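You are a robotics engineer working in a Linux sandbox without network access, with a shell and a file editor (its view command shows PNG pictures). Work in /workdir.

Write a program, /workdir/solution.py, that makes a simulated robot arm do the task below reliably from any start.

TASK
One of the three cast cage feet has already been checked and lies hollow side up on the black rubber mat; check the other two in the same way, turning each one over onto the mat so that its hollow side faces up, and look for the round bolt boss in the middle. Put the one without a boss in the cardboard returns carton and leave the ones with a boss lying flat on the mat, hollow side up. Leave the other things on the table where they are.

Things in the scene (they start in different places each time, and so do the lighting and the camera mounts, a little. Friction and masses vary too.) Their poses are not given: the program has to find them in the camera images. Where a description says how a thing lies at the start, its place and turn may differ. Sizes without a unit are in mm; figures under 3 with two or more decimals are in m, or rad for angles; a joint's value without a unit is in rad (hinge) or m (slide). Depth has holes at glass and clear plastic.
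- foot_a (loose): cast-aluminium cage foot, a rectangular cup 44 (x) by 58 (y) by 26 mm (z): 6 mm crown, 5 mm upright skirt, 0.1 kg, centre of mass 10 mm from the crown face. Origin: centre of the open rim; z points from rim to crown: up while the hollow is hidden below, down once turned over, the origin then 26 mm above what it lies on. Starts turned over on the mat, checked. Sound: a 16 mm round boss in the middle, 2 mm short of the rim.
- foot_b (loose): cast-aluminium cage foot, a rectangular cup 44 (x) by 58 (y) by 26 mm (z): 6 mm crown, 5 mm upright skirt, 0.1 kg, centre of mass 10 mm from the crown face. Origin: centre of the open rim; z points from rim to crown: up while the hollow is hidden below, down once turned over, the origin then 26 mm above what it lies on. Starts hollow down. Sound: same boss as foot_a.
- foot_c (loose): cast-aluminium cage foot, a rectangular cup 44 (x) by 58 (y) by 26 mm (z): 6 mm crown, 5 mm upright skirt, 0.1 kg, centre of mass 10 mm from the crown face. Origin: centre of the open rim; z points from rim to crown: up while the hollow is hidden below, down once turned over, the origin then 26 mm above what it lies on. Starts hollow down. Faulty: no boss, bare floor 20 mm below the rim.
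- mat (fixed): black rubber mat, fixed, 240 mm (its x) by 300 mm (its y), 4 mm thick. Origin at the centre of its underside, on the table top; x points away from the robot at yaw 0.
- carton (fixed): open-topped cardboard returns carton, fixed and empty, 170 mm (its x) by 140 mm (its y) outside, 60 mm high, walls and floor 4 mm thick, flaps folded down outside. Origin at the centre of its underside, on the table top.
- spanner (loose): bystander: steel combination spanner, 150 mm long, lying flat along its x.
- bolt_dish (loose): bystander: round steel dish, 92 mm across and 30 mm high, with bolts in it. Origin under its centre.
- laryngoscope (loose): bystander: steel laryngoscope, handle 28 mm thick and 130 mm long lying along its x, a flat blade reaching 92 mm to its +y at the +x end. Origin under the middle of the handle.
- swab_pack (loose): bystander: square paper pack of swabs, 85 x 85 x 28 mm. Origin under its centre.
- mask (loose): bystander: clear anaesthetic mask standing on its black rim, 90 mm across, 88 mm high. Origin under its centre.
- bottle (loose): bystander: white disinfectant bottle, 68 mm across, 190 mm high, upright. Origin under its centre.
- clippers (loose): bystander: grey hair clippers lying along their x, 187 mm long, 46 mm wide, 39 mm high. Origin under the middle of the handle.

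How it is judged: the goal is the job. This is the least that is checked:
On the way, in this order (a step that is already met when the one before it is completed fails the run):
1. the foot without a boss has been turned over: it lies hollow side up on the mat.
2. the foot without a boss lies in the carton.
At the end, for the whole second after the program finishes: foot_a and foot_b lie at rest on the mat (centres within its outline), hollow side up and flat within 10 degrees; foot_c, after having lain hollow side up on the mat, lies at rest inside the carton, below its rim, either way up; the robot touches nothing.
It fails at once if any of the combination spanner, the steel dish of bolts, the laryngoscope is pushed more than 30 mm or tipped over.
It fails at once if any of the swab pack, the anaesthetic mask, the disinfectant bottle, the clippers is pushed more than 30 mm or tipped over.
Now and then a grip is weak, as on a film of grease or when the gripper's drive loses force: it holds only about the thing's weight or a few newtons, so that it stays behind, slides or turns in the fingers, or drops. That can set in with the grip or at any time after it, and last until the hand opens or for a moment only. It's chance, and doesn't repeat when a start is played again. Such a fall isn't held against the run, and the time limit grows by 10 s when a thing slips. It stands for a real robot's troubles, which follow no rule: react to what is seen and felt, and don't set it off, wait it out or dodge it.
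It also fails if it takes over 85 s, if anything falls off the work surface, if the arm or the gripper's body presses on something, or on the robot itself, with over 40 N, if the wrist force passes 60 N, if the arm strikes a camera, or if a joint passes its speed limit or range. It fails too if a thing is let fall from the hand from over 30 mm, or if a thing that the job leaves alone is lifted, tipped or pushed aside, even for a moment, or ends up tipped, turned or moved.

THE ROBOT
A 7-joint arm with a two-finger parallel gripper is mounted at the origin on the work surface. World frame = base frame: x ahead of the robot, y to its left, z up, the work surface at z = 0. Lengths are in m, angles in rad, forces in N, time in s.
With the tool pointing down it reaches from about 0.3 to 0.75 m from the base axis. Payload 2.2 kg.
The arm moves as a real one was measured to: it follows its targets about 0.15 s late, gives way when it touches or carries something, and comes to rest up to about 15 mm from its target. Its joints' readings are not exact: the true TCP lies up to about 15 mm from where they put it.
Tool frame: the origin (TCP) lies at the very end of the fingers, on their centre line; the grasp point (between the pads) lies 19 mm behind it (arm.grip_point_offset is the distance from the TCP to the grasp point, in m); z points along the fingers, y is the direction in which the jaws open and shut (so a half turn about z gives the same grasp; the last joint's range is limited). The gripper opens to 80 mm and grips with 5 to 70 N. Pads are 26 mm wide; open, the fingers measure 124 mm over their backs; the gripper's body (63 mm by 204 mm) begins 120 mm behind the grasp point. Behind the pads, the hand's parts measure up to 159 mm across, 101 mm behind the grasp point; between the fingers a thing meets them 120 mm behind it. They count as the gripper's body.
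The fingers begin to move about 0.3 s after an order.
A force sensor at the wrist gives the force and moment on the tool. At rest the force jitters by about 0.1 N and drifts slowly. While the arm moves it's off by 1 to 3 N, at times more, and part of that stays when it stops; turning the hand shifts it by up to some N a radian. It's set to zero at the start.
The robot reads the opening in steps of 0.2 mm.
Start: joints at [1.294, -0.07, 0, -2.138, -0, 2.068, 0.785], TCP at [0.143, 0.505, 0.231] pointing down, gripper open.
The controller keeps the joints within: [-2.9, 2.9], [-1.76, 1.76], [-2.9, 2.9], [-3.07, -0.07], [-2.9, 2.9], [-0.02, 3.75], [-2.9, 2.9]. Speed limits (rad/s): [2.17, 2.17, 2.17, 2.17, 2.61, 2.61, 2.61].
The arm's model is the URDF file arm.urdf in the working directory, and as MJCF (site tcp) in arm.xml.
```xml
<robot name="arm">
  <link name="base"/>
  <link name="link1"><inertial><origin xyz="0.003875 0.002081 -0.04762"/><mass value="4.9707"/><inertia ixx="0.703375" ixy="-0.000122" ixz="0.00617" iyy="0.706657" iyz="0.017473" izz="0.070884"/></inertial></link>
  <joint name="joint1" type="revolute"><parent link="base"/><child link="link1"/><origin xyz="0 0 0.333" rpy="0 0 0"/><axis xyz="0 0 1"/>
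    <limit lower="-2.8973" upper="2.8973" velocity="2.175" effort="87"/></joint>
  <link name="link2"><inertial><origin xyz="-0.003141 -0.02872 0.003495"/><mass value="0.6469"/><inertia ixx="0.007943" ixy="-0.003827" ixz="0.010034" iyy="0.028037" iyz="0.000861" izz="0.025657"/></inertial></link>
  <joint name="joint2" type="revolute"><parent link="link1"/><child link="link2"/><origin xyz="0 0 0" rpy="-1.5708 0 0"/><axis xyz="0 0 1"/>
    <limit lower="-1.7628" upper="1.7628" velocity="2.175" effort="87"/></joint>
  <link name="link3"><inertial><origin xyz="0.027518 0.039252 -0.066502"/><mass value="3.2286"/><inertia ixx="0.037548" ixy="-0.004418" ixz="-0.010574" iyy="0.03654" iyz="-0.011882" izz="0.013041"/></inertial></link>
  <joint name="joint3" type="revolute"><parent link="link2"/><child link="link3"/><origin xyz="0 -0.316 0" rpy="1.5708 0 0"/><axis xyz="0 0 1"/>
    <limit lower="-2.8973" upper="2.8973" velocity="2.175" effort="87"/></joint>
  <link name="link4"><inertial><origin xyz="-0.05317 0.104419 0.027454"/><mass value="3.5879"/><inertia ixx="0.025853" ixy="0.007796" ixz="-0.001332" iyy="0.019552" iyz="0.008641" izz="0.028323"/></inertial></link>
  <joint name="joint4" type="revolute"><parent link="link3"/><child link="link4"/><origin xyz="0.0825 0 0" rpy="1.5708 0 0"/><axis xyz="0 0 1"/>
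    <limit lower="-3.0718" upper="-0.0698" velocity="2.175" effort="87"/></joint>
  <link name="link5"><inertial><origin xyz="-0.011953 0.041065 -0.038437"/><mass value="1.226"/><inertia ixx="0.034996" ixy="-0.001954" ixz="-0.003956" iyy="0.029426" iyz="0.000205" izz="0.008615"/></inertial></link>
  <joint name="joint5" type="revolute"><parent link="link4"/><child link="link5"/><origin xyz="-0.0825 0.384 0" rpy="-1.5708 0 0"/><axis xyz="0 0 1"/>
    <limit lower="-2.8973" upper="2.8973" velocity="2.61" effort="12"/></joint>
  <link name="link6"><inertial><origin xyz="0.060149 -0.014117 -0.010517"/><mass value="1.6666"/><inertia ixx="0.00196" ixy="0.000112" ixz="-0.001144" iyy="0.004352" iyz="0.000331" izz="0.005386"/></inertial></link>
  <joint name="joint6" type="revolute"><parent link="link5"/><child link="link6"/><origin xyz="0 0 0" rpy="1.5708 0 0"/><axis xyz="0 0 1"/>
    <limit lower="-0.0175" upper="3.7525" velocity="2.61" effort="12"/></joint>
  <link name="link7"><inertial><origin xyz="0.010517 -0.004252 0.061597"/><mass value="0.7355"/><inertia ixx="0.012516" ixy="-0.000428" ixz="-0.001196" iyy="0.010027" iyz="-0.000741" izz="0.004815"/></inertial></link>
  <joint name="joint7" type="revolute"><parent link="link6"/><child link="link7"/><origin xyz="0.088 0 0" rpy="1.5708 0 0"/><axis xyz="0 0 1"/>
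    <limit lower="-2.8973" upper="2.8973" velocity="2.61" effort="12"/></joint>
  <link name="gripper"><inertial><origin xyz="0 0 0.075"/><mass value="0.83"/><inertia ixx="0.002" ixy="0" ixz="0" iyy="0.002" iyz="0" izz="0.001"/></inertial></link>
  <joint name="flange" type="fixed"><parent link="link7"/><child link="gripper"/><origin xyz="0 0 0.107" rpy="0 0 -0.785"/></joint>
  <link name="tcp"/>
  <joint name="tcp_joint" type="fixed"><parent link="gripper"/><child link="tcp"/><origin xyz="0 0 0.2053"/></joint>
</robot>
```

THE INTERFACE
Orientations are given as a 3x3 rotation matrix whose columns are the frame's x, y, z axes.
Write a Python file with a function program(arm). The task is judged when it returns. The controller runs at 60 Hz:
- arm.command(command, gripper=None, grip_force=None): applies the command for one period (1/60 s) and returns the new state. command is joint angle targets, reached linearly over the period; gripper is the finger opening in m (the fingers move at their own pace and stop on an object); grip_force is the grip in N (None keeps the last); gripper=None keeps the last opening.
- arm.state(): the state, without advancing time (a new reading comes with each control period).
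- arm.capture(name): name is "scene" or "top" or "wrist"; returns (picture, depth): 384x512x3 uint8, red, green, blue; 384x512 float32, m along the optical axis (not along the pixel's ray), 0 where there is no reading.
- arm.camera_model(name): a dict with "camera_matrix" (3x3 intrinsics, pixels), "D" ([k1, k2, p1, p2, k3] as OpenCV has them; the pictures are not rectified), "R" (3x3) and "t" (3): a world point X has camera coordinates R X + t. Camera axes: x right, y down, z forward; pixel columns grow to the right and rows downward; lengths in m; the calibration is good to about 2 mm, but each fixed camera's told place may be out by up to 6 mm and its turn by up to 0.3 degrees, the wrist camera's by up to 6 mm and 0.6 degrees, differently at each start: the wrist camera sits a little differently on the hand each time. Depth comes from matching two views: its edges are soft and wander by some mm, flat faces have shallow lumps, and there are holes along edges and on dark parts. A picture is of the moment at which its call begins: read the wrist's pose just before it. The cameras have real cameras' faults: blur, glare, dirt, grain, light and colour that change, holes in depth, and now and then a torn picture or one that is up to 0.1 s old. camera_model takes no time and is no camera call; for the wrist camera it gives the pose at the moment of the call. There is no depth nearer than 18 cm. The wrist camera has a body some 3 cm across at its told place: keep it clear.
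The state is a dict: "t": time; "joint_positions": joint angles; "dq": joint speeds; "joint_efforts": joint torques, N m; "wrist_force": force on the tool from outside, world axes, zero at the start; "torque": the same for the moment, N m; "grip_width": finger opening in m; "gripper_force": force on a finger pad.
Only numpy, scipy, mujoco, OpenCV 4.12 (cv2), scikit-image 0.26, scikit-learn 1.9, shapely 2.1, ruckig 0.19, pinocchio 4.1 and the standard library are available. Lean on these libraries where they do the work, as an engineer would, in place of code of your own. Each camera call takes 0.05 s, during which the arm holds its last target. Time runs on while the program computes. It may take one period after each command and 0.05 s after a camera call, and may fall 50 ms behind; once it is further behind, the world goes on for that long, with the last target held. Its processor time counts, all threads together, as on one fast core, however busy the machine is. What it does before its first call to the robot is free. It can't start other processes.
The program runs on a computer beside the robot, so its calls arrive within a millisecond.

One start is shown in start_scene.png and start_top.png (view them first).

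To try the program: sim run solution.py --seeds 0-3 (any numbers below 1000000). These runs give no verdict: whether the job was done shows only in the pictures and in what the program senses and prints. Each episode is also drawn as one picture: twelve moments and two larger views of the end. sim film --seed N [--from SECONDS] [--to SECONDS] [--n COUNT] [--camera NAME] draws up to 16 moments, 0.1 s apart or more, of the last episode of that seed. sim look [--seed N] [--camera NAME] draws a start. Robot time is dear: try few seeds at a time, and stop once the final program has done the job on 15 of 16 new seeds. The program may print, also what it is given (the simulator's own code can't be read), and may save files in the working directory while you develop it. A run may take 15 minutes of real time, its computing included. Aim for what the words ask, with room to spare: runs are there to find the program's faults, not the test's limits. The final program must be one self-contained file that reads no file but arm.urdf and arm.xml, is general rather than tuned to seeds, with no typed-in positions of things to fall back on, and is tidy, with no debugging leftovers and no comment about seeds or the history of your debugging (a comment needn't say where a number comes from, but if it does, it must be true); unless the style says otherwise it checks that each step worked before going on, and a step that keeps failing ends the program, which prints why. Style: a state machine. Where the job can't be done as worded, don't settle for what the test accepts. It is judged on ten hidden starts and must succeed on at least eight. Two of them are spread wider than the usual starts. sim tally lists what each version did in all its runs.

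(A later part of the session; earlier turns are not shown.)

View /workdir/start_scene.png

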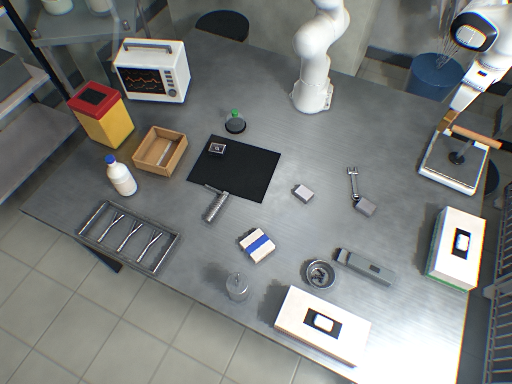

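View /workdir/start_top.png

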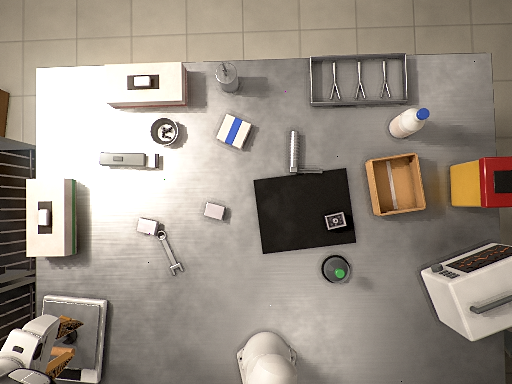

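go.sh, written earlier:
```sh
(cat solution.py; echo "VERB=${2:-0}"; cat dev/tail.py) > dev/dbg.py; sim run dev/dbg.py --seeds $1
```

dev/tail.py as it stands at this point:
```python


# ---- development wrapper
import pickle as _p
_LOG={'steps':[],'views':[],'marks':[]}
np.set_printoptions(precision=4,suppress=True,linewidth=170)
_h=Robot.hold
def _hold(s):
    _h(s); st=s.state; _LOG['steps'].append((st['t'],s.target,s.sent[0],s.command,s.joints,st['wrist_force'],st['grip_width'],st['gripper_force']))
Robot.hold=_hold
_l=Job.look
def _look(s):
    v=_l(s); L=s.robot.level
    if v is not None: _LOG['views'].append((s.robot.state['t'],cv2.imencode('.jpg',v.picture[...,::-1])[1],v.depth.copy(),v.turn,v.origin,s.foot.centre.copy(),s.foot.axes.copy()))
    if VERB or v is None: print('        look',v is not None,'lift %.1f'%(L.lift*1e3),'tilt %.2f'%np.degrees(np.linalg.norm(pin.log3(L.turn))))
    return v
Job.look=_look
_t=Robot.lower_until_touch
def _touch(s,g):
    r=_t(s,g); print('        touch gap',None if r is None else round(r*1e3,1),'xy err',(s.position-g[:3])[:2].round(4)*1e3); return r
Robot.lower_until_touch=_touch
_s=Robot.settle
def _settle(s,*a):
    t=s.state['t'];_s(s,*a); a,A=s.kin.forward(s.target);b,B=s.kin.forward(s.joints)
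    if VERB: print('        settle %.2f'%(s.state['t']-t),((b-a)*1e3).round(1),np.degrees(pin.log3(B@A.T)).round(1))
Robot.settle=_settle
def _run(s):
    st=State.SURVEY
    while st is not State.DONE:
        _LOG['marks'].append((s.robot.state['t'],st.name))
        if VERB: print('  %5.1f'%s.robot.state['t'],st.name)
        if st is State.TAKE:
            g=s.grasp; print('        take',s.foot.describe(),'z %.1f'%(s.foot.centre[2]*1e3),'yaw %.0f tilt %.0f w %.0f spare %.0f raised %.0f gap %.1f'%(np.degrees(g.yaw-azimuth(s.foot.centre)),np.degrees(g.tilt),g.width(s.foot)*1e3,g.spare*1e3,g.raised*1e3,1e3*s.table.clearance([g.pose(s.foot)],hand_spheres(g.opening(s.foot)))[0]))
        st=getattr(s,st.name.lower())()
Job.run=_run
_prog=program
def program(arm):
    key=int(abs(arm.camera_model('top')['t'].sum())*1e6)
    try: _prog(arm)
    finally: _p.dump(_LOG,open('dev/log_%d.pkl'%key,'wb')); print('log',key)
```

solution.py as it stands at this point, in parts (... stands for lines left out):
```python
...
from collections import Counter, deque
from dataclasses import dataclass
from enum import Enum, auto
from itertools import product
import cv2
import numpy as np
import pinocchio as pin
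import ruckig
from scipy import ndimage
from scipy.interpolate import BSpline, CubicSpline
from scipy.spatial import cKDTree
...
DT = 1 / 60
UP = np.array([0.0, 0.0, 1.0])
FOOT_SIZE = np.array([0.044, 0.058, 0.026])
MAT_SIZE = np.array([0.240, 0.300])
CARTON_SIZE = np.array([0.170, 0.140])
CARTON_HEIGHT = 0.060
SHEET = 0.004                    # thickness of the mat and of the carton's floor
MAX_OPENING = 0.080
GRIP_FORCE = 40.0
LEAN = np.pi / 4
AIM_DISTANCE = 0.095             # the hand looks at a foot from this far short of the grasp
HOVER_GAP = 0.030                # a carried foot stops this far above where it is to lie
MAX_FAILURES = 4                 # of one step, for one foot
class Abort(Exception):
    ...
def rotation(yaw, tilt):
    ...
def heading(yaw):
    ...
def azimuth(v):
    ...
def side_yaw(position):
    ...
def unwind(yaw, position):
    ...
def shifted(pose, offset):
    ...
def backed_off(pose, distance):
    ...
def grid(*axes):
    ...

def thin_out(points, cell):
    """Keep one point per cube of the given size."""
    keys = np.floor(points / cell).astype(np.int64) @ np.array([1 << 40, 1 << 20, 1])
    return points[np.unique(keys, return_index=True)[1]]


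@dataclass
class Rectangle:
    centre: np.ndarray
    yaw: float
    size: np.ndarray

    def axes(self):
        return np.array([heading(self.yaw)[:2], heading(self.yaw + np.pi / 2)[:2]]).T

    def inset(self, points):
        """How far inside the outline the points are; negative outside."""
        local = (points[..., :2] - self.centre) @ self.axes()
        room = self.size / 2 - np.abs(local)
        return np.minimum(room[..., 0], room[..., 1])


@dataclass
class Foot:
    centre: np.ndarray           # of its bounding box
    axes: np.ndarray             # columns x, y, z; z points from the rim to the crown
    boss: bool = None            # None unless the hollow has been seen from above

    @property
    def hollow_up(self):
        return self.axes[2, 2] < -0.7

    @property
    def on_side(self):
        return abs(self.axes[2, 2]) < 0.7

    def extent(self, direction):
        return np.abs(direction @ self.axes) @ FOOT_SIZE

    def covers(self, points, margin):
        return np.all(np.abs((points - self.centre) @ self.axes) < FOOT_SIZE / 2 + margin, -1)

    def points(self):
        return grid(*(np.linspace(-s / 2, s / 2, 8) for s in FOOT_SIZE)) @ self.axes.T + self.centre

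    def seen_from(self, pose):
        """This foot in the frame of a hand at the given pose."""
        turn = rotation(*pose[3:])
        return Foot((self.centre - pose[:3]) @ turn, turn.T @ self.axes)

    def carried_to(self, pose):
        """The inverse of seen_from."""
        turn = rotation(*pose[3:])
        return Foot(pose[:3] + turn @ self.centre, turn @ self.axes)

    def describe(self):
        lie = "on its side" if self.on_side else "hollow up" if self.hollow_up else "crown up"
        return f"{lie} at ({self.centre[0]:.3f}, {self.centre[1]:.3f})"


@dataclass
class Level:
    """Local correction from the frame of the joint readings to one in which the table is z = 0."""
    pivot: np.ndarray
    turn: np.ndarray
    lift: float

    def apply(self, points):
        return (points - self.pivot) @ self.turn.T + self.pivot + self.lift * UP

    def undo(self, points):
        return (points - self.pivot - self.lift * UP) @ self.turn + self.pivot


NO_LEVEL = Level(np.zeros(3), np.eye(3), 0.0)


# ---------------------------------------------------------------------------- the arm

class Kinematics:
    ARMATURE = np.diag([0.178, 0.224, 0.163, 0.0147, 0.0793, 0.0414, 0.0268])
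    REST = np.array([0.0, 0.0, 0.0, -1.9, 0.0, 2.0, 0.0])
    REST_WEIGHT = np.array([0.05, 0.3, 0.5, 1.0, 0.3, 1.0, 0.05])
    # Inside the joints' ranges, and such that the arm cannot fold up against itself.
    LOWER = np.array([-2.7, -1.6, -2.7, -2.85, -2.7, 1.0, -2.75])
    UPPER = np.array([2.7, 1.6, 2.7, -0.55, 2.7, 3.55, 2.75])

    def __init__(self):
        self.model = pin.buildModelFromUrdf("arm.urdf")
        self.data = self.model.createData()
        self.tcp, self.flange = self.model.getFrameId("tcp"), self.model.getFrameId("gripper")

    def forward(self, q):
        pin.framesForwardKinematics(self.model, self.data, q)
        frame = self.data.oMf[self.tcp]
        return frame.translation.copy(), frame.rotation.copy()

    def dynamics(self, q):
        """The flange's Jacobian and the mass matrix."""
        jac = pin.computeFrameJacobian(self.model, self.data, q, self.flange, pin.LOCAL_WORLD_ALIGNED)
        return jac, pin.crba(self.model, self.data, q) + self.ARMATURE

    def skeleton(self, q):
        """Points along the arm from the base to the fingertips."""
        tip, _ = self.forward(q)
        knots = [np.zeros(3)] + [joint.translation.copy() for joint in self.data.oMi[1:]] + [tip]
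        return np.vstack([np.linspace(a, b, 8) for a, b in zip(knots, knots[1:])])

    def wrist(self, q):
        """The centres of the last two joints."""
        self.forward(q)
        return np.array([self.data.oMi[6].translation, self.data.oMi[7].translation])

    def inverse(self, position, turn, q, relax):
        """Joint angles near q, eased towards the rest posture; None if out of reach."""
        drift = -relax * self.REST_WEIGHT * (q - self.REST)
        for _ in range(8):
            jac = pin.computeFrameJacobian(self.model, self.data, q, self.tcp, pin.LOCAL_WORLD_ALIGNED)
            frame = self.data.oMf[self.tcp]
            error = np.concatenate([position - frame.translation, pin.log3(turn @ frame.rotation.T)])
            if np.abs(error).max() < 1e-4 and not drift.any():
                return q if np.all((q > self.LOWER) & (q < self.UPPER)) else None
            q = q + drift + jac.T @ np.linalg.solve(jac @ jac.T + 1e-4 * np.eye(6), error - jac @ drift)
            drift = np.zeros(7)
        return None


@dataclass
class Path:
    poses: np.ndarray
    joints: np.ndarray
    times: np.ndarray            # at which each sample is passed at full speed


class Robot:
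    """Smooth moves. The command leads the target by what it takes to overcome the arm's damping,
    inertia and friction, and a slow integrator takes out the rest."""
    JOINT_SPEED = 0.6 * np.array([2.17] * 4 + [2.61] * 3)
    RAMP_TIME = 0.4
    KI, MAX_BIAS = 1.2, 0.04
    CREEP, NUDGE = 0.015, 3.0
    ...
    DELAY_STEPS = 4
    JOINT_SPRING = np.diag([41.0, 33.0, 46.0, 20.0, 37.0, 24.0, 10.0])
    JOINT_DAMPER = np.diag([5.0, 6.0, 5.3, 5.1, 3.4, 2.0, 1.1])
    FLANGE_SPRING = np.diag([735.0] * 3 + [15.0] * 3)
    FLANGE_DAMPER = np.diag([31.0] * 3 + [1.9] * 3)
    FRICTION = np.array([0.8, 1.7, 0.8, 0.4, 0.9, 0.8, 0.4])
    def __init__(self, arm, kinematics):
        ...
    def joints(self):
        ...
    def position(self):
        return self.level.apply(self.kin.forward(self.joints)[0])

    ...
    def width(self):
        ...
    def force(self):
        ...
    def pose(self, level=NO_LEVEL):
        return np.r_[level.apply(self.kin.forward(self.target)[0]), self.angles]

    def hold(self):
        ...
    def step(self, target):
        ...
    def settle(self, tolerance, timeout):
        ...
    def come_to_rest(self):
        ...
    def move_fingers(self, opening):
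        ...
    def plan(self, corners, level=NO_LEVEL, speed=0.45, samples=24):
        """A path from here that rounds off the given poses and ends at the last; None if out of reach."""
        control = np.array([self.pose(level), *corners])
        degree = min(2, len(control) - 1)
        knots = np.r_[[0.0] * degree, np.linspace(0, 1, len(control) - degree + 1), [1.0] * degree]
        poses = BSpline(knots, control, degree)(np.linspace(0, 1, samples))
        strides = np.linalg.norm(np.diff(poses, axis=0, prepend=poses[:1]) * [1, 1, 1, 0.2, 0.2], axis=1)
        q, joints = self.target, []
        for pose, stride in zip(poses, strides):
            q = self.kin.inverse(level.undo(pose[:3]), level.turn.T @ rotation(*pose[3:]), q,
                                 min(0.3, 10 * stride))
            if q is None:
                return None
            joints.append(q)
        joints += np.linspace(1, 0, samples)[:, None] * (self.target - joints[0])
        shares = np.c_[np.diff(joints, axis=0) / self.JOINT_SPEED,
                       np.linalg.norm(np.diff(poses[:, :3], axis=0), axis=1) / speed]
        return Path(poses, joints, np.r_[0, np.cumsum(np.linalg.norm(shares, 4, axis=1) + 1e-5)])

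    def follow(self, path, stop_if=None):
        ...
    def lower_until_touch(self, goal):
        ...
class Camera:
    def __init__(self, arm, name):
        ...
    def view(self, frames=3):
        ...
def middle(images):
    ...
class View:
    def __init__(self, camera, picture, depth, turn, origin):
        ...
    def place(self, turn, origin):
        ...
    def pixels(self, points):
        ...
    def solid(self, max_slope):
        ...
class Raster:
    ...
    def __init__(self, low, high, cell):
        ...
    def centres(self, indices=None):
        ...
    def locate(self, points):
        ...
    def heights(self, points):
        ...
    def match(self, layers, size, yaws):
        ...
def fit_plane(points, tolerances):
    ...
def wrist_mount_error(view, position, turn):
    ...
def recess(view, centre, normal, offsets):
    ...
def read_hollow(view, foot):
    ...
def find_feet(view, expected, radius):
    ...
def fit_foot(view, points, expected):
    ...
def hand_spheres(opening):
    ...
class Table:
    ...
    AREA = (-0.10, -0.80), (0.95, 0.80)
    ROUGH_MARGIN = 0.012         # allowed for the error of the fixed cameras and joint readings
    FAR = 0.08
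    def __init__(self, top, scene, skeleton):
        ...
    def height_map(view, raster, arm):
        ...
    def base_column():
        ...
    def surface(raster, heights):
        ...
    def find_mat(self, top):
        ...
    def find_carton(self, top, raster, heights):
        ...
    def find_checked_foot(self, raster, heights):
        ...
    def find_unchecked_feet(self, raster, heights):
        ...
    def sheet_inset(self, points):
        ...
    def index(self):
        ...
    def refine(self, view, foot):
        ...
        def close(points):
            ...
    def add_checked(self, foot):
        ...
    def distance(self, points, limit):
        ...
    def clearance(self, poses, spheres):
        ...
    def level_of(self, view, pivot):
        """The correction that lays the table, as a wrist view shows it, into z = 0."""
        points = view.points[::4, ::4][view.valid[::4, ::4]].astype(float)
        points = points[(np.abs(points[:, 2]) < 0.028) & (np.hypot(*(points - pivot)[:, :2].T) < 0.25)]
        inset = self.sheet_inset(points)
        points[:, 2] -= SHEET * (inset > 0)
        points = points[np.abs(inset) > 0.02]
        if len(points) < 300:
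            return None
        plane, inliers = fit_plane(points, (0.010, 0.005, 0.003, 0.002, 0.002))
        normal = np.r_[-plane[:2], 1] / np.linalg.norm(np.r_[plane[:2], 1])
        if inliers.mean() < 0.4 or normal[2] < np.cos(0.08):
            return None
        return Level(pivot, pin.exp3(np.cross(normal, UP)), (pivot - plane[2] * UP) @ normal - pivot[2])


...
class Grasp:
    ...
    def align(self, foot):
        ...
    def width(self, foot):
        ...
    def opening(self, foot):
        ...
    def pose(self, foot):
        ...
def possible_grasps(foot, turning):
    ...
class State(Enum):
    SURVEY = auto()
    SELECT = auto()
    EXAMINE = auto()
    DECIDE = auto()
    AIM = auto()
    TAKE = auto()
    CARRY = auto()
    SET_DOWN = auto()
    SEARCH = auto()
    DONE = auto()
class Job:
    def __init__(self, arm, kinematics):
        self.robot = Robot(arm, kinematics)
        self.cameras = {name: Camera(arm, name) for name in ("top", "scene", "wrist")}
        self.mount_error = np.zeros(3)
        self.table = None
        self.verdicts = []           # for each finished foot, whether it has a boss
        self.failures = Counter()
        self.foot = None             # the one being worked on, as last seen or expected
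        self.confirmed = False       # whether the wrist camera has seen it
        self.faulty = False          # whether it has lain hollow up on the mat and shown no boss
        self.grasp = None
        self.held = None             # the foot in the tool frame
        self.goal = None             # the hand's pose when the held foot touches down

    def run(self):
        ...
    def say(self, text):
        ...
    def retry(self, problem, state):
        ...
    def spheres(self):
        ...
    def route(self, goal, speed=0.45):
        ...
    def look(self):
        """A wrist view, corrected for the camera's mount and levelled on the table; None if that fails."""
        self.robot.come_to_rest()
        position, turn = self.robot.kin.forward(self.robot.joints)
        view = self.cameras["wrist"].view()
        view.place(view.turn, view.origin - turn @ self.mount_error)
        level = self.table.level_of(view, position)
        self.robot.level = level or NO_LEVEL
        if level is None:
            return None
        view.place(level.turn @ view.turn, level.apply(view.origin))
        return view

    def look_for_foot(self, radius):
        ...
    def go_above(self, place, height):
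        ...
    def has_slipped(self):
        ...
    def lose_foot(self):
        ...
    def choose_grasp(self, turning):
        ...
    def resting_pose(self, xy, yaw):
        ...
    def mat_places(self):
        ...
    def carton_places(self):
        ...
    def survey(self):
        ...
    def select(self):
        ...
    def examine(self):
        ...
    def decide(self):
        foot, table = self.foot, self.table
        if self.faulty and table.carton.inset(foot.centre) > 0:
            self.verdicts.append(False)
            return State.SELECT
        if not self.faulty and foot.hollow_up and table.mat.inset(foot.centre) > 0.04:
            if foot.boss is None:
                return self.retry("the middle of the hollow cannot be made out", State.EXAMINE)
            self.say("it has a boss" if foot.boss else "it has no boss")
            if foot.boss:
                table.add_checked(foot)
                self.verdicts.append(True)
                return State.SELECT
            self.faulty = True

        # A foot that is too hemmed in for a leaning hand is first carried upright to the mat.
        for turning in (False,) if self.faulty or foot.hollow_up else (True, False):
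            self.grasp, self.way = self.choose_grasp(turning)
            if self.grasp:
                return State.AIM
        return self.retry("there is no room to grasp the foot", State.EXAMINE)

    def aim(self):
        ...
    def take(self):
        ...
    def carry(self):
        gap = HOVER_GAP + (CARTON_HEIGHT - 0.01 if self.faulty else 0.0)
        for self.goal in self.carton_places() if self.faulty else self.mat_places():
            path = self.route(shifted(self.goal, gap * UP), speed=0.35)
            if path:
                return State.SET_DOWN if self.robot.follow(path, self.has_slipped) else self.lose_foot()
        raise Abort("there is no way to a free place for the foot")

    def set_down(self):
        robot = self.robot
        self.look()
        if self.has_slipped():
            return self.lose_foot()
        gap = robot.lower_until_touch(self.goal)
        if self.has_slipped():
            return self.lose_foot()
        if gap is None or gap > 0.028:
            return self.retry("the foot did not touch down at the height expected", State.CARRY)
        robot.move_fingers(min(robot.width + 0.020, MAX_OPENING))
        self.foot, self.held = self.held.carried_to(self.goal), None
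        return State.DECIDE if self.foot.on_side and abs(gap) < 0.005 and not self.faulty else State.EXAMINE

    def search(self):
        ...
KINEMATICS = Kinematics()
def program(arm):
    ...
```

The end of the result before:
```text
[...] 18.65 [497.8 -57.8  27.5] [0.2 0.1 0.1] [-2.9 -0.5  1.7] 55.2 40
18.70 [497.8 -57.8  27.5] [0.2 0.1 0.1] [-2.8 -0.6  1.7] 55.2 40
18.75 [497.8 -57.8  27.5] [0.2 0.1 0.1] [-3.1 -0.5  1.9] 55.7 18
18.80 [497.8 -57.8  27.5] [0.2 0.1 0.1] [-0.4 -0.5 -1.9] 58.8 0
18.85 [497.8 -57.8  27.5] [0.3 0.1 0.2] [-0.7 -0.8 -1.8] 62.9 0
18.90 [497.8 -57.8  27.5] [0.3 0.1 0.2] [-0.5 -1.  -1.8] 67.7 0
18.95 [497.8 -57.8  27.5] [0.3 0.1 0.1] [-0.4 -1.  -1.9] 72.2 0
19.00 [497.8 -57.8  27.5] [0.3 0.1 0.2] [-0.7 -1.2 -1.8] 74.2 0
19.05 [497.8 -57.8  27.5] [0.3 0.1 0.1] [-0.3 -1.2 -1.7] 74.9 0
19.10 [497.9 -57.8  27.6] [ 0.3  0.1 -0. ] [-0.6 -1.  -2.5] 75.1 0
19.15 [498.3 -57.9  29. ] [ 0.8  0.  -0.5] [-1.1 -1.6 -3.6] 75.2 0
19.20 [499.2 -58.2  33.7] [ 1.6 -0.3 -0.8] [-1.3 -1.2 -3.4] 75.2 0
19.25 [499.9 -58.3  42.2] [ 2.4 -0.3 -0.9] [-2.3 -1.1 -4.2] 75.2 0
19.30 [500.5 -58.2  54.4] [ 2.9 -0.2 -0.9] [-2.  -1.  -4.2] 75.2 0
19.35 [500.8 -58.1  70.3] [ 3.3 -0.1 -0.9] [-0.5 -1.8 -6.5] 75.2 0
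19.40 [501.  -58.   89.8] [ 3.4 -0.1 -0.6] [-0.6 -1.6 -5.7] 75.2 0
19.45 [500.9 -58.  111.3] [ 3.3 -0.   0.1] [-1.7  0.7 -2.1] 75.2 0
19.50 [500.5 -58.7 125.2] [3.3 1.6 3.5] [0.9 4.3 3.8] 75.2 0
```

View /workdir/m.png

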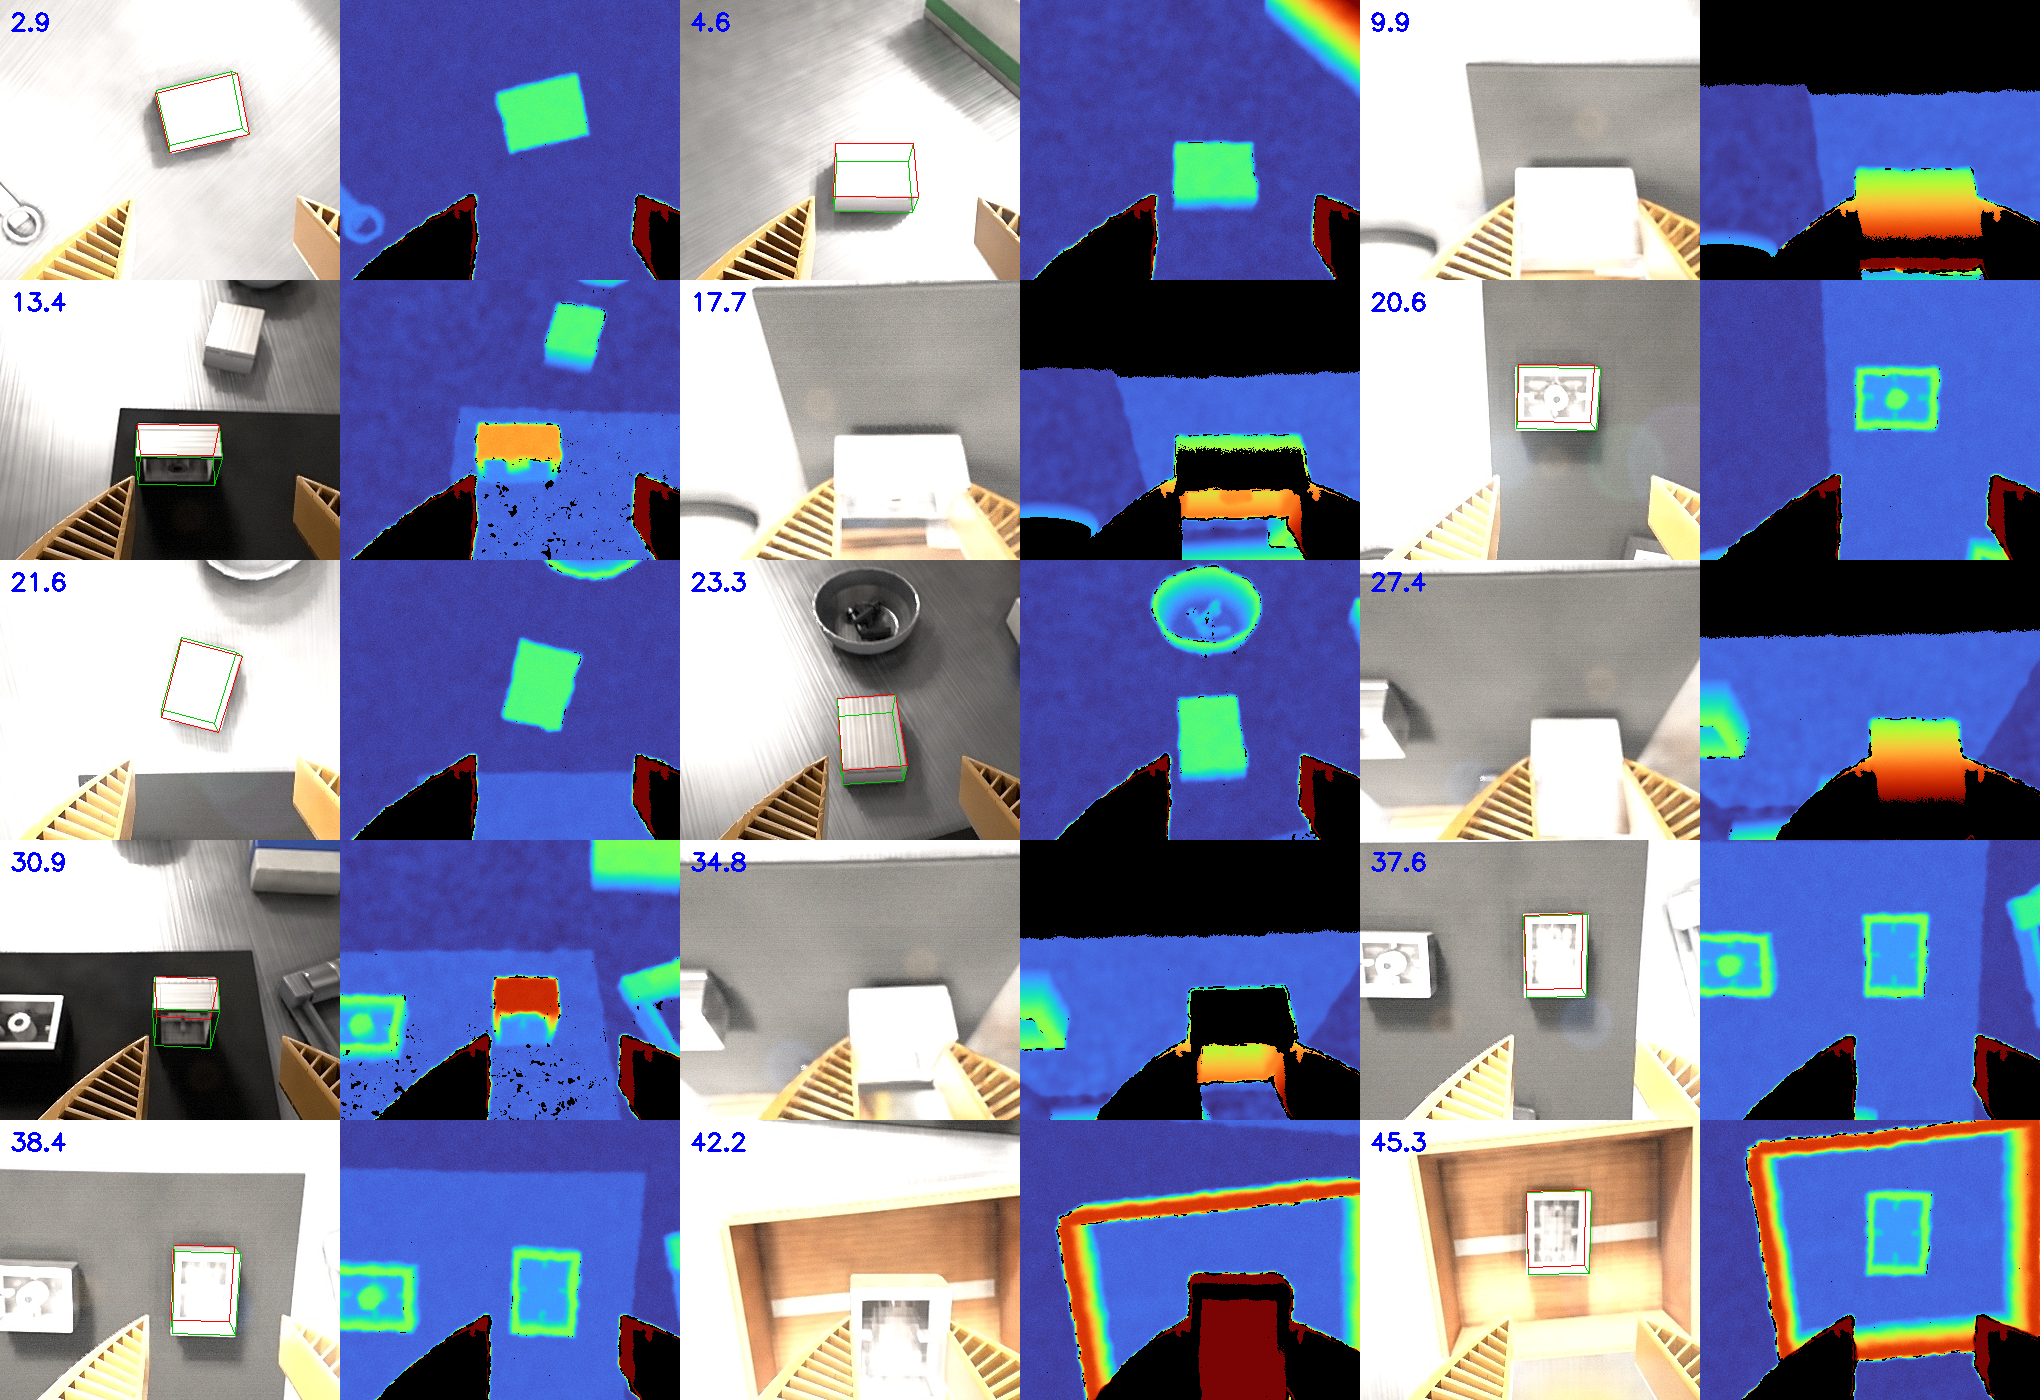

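```bash
cd /workdir; python - <<'E'
s=open('solution.py').read()
def rep(a,b):
    global s
    assert s.count(a)==1,a
    s=s.replace(a,b)
a=s.index('@dataclass\nclass Level:'); b=s.index('# ---------------------------------------------------------------------------- the arm')
s=s[:a]+'''@dataclass
class Level:
    """What to add, around here, to the hand's pose by the joint readings to get its true tilt and height."""
    turn: np.ndarray
    lift: float


NO_LEVEL = Level(np.eye(3), 0.0)


'''+s[b:]
rep("return self.level.apply(self.kin.forward(self.joints)[0])","return self.kin.forward(self.joints)[0] + self.level.lift * UP")
rep("np.r_[level.apply(self.kin.forward(self.target)[0]), self.angles]","np.r_[self.kin.forward(self.target)[0] + level.lift * UP, self.angles]")
rep("level.undo(pose[:3])","pose[:3] - level.lift * UP")
rep("return Level(pivot, pin.exp3","return Level(pin.exp3")
rep("level.apply(view.origin))","self.robot.position + level.turn @ (view.origin - position))")
rep('''        return Path(poses, joints, np.r_[0, np.cumsum(np.linalg.norm(shares, 4, axis=1) + 1e-5)])
''','''        bends = np.linalg.norm(np.gradient(np.diff(poses[:, :3], axis=0), axis=0), axis=1)
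        intervals = np.maximum(np.linalg.norm(shares, 4, axis=1), np.sqrt(bends / self.CORNERING))
        intervals = np.maximum(intervals, ndimage.gaussian_filter1d(intervals, 1.5)) + 1e-5
        return Path(poses, joints, np.r_[0, np.cumsum(intervals)])
''')
rep("    RAMP_TIME = 0.4\n","    RAMP_TIME = 0.45\n    CORNERING = 1.2              # m/s^2\n")
rep('''        if self.faulty and table.carton.inset(foot.centre) > 0:''','''        self.for_carton = self.faulty and foot.extent(UP) < CARTON_HEIGHT - 0.01
        if self.for_carton and table.carton.inset(foot.centre) > 0:''')
rep("            self.faulty = True\n","            self.faulty = self.for_carton = True\n")
rep("if self.faulty or foot.hollow_up else","if self.for_carton or foot.hollow_up else")
rep("0.01 if self.faulty else 0.0)","0.01 if self.for_carton else 0.0)")
rep("self.carton_places() if self.faulty else","self.carton_places() if self.for_carton else")
rep("and not self.faulty else State.EXAMINE","and not self.for_carton else State.EXAMINE")
rep('''        self.grasp = None
''','''        self.for_carton = False      # whether it is faulty and, as it lies, would stay below the rim
        self.grasp = None
        self.way = None              # the path to where the grasp is aimed from
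''')
open('solution.py','w').write(s)
E
sed -i "s/if VERB: print('        settle/if VERB or np.linalg.norm(b-a)>.002: print('        settle/" dev/tail.py; sh dev/go.sh 1-4 0
```

```text
seed 1: ran (50.47 s, 0.53 s of it while the program computed)
  peaks (forces smoothed over 0.04 s; joint_speed as a share of its limit): {'wrist_N': 4.98, 'joint_speed': 0.6}
  printed:
      3.0 s  foot crown up at (0.495, 0.228)
            take crown up at (0.491, 0.220) z 12.9 yaw 86 tilt -45 w 44 spare 11 raised 0 gap 25.0
            touch gap 1.6 xy err [0.7 0.9]
            take on its side at (0.565, 0.115) z 32.7 yaw 90 tilt -45 w 44 spare 11 raised 0 gap 25.0
            touch gap 2.1 xy err [0.5 1.3]
     20.6 s  foot hollow up at (0.571, 0.120)
     20.6 s  it has no boss
            take hollow up at (0.572, 0.121) z 15.9 yaw 91 tilt 0 w 44 spare 11 raised 0 gap 25.0
            touch gap -1.0 xy err [ 0.1 -0.6]
     29.7 s  foot hollow up at (0.585, -0.313)
     31.6 s  foot crown up at (0.461, 0.089)
            take crown up at (0.452, 0.084) z 12.8 yaw 65 tilt -45 w 44 spare 11 raised 0 gap 25.0
            touch gap 1.8 xy err [1.4 0.7]
            take on its side at (0.568, 0.085) z 32.9 yaw 89 tilt -45 w 44 spare 11 raised 0 gap 25.0
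            touch gap 2.9 xy err [0.7 1.2]
     49.0 s  foot hollow up at (0.572, 0.091)
     49.0 s  it has a boss
     49.0 s  done: the sound feet lie hollow up on the mat, the faulty one in the carton
    log 1716498
seed 2: ran (51.97 s, 0.47 s of it while the program computed)
  peaks (forces smoothed over 0.04 s; joint_speed as a share of its limit): {'wrist_N': 6.45, 'joint_speed': 0.61}
  printed:
      2.8 s  foot crown up at (0.478, 0.380)
            take crown up at (0.471, 0.376) z 12.8 yaw 37 tilt -45 w 44 spare 11 raised 0 gap 25.0
            touch gap 1.8 xy err [ 0.  -0.8]
            take on its side at (0.496, -0.021) z 32.6 yaw 90 tilt -45 w 44 spare 11 raised 0 gap 25.0
            touch gap 2.2 xy err [0.4 0.7]
     22.0 s  foot hollow up at (0.501, -0.044)
     22.0 s  it has a boss
     23.1 s  foot crown up at (0.494, 0.132)
            take crown up at (0.493, 0.125) z 12.8 yaw 133 tilt -45 w 58 spare 11 raised 0 gap 25.0
            settle 0.60 [-1.4 -0.5 -1.4] [-0.   0.1  0.1]
            touch gap 0.1 xy err [0.4 0.7]
            take on its side at (0.617, -0.028) z 25.6 yaw 90 tilt -45 w 58 spare 11 raised 0 gap 25.0
            touch gap 3.0 xy err [0.1 1. ]
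     41.6 s  foot hollow up at (0.623, -0.026)
     41.6 s  it has no boss
            take hollow up at (0.624, -0.025) z 15.9 yaw 89 tilt 0 w 58 spare 11 raised 0 gap 25.0
            touch gap -1.3 xy err [ 0.1 -0.3]
     50.5 s  foot hollow up at (0.494, -0.372)
     50.5 s  done: the sound feet lie hollow up on the mat, the faulty one in the carton
    log 1697403
seed 3: ran (51.43 s, 0.34 s of it while the program computed)
  peaks (forces smoothed over 0.04 s; joint_speed as a share of its limit): {'wrist_N': 8.29, 'joint_speed': 0.59}
  printed:
      2.7 s  foot crown up at (0.538, 0.418)
            take crown up at (0.532, 0.411) z 12.9 yaw 50 tilt -45 w 44 spare 11 raised 0 gap 19.1
            touch gap 2.1 xy err [ 0.3 -1.4]
            take on its side at (0.515, -0.112) z 32.8 yaw 90 tilt -45 w 44 spare 11 raised 0 gap 25.0
            touch gap 0.0 xy err [0.4 0.5]
     21.7 s  foot hollow up at (0.503, -0.107)
     21.7 s  it has no boss
            take hollow up at (0.505, -0.106) z 16.1 yaw 91 tilt 0 w 44 spare 11 raised 0 gap 25.0
            touch gap -0.8 xy err [-0.2 -0.6]
     30.6 s  foot hollow up at (0.515, -0.457)
     32.8 s  foot crown up at (0.618, 0.130)
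            take crown up at (0.614, 0.123) z 12.8 yaw 97 tilt -45 w 44 spare 11 raised 0 gap 25.0
            touch gap 0.5 xy err [0.5 0.2]
            take on its side at (0.596, -0.110) z 32.8 yaw 90 tilt -45 w 44 spare 11 raised 0 gap 25.0
            touch gap 2.3 xy err [0.9 0.8]
     50.0 s  foot hollow up at (0.584, -0.106)
     50.0 s  it has a boss
     50.0 s  done: the sound feet lie hollow up on the mat, the faulty one in the carton
    log 1712073
seed 4: ran (53.67 s, 0.55 s of it while the program computed)
  peaks (forces smoothed over 0.04 s; joint_speed as a share of its limit): {'wrist_N': 10.71, 'joint_speed': 0.62}
  printed:
      2.9 s  foot crown up at (0.508, 0.441)
            take crown up at (0.505, 0.435) z 12.9 yaw 58 tilt -45 w 44 spare 11 raised 0 gap 25.0
            touch gap -3.1 xy err [-0.2 -0.8]
            take on its side at (0.457, 0.061) z 32.9 yaw 92 tilt -45 w 44 spare 11 raised 0 gap 25.0
            touch gap 1.5 xy err [0.4 0.4]
     21.7 s  foot hollow up at (0.462, 0.035)
     21.7 s  it has no boss
            take hollow up at (0.464, 0.036) z 16.0 yaw 91 tilt 0 w 44 spare 11 raised 0 gap 25.0
            touch gap -0.9 xy err [-0.2 -1.1]
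     30.5 s  foot hollow up at (0.474, -0.297)
     32.5 s  foot crown up at (0.485, 0.213)
            take crown up at (0.485, 0.205) z 12.9 yaw 129 tilt -45 w 58 spare 11 raised 0 gap 25.0
            settle 0.60 [-1.3 -0.9 -1.6] [-0.1  0.   0.1]
            touch gap -0.3 xy err [-0.1  0.2]
            take on its side at (0.456, 0.061) z 25.9 yaw 92 tilt -45 w 58 spare 11 raised 0 gap 25.0
            touch gap 1.5 xy err [0.5 0.6]
     52.2 s  foot hollow up at (0.463, 0.037)
     52.2 s  it has a boss
     52.2 s  done: the sound feet lie hollow up on the mat, the faulty one in the carton
    log 1711778
seed 1 drawn, picture: /workdir/pics/film_19_1.png
seed 2 drawn, picture: /workdir/pics/film_19_2.png
seed 3 drawn, picture: /workdir/pics/film_19_3.png
seed 4 drawn, picture: /workdir/pics/film_19_4.png
4 run
```

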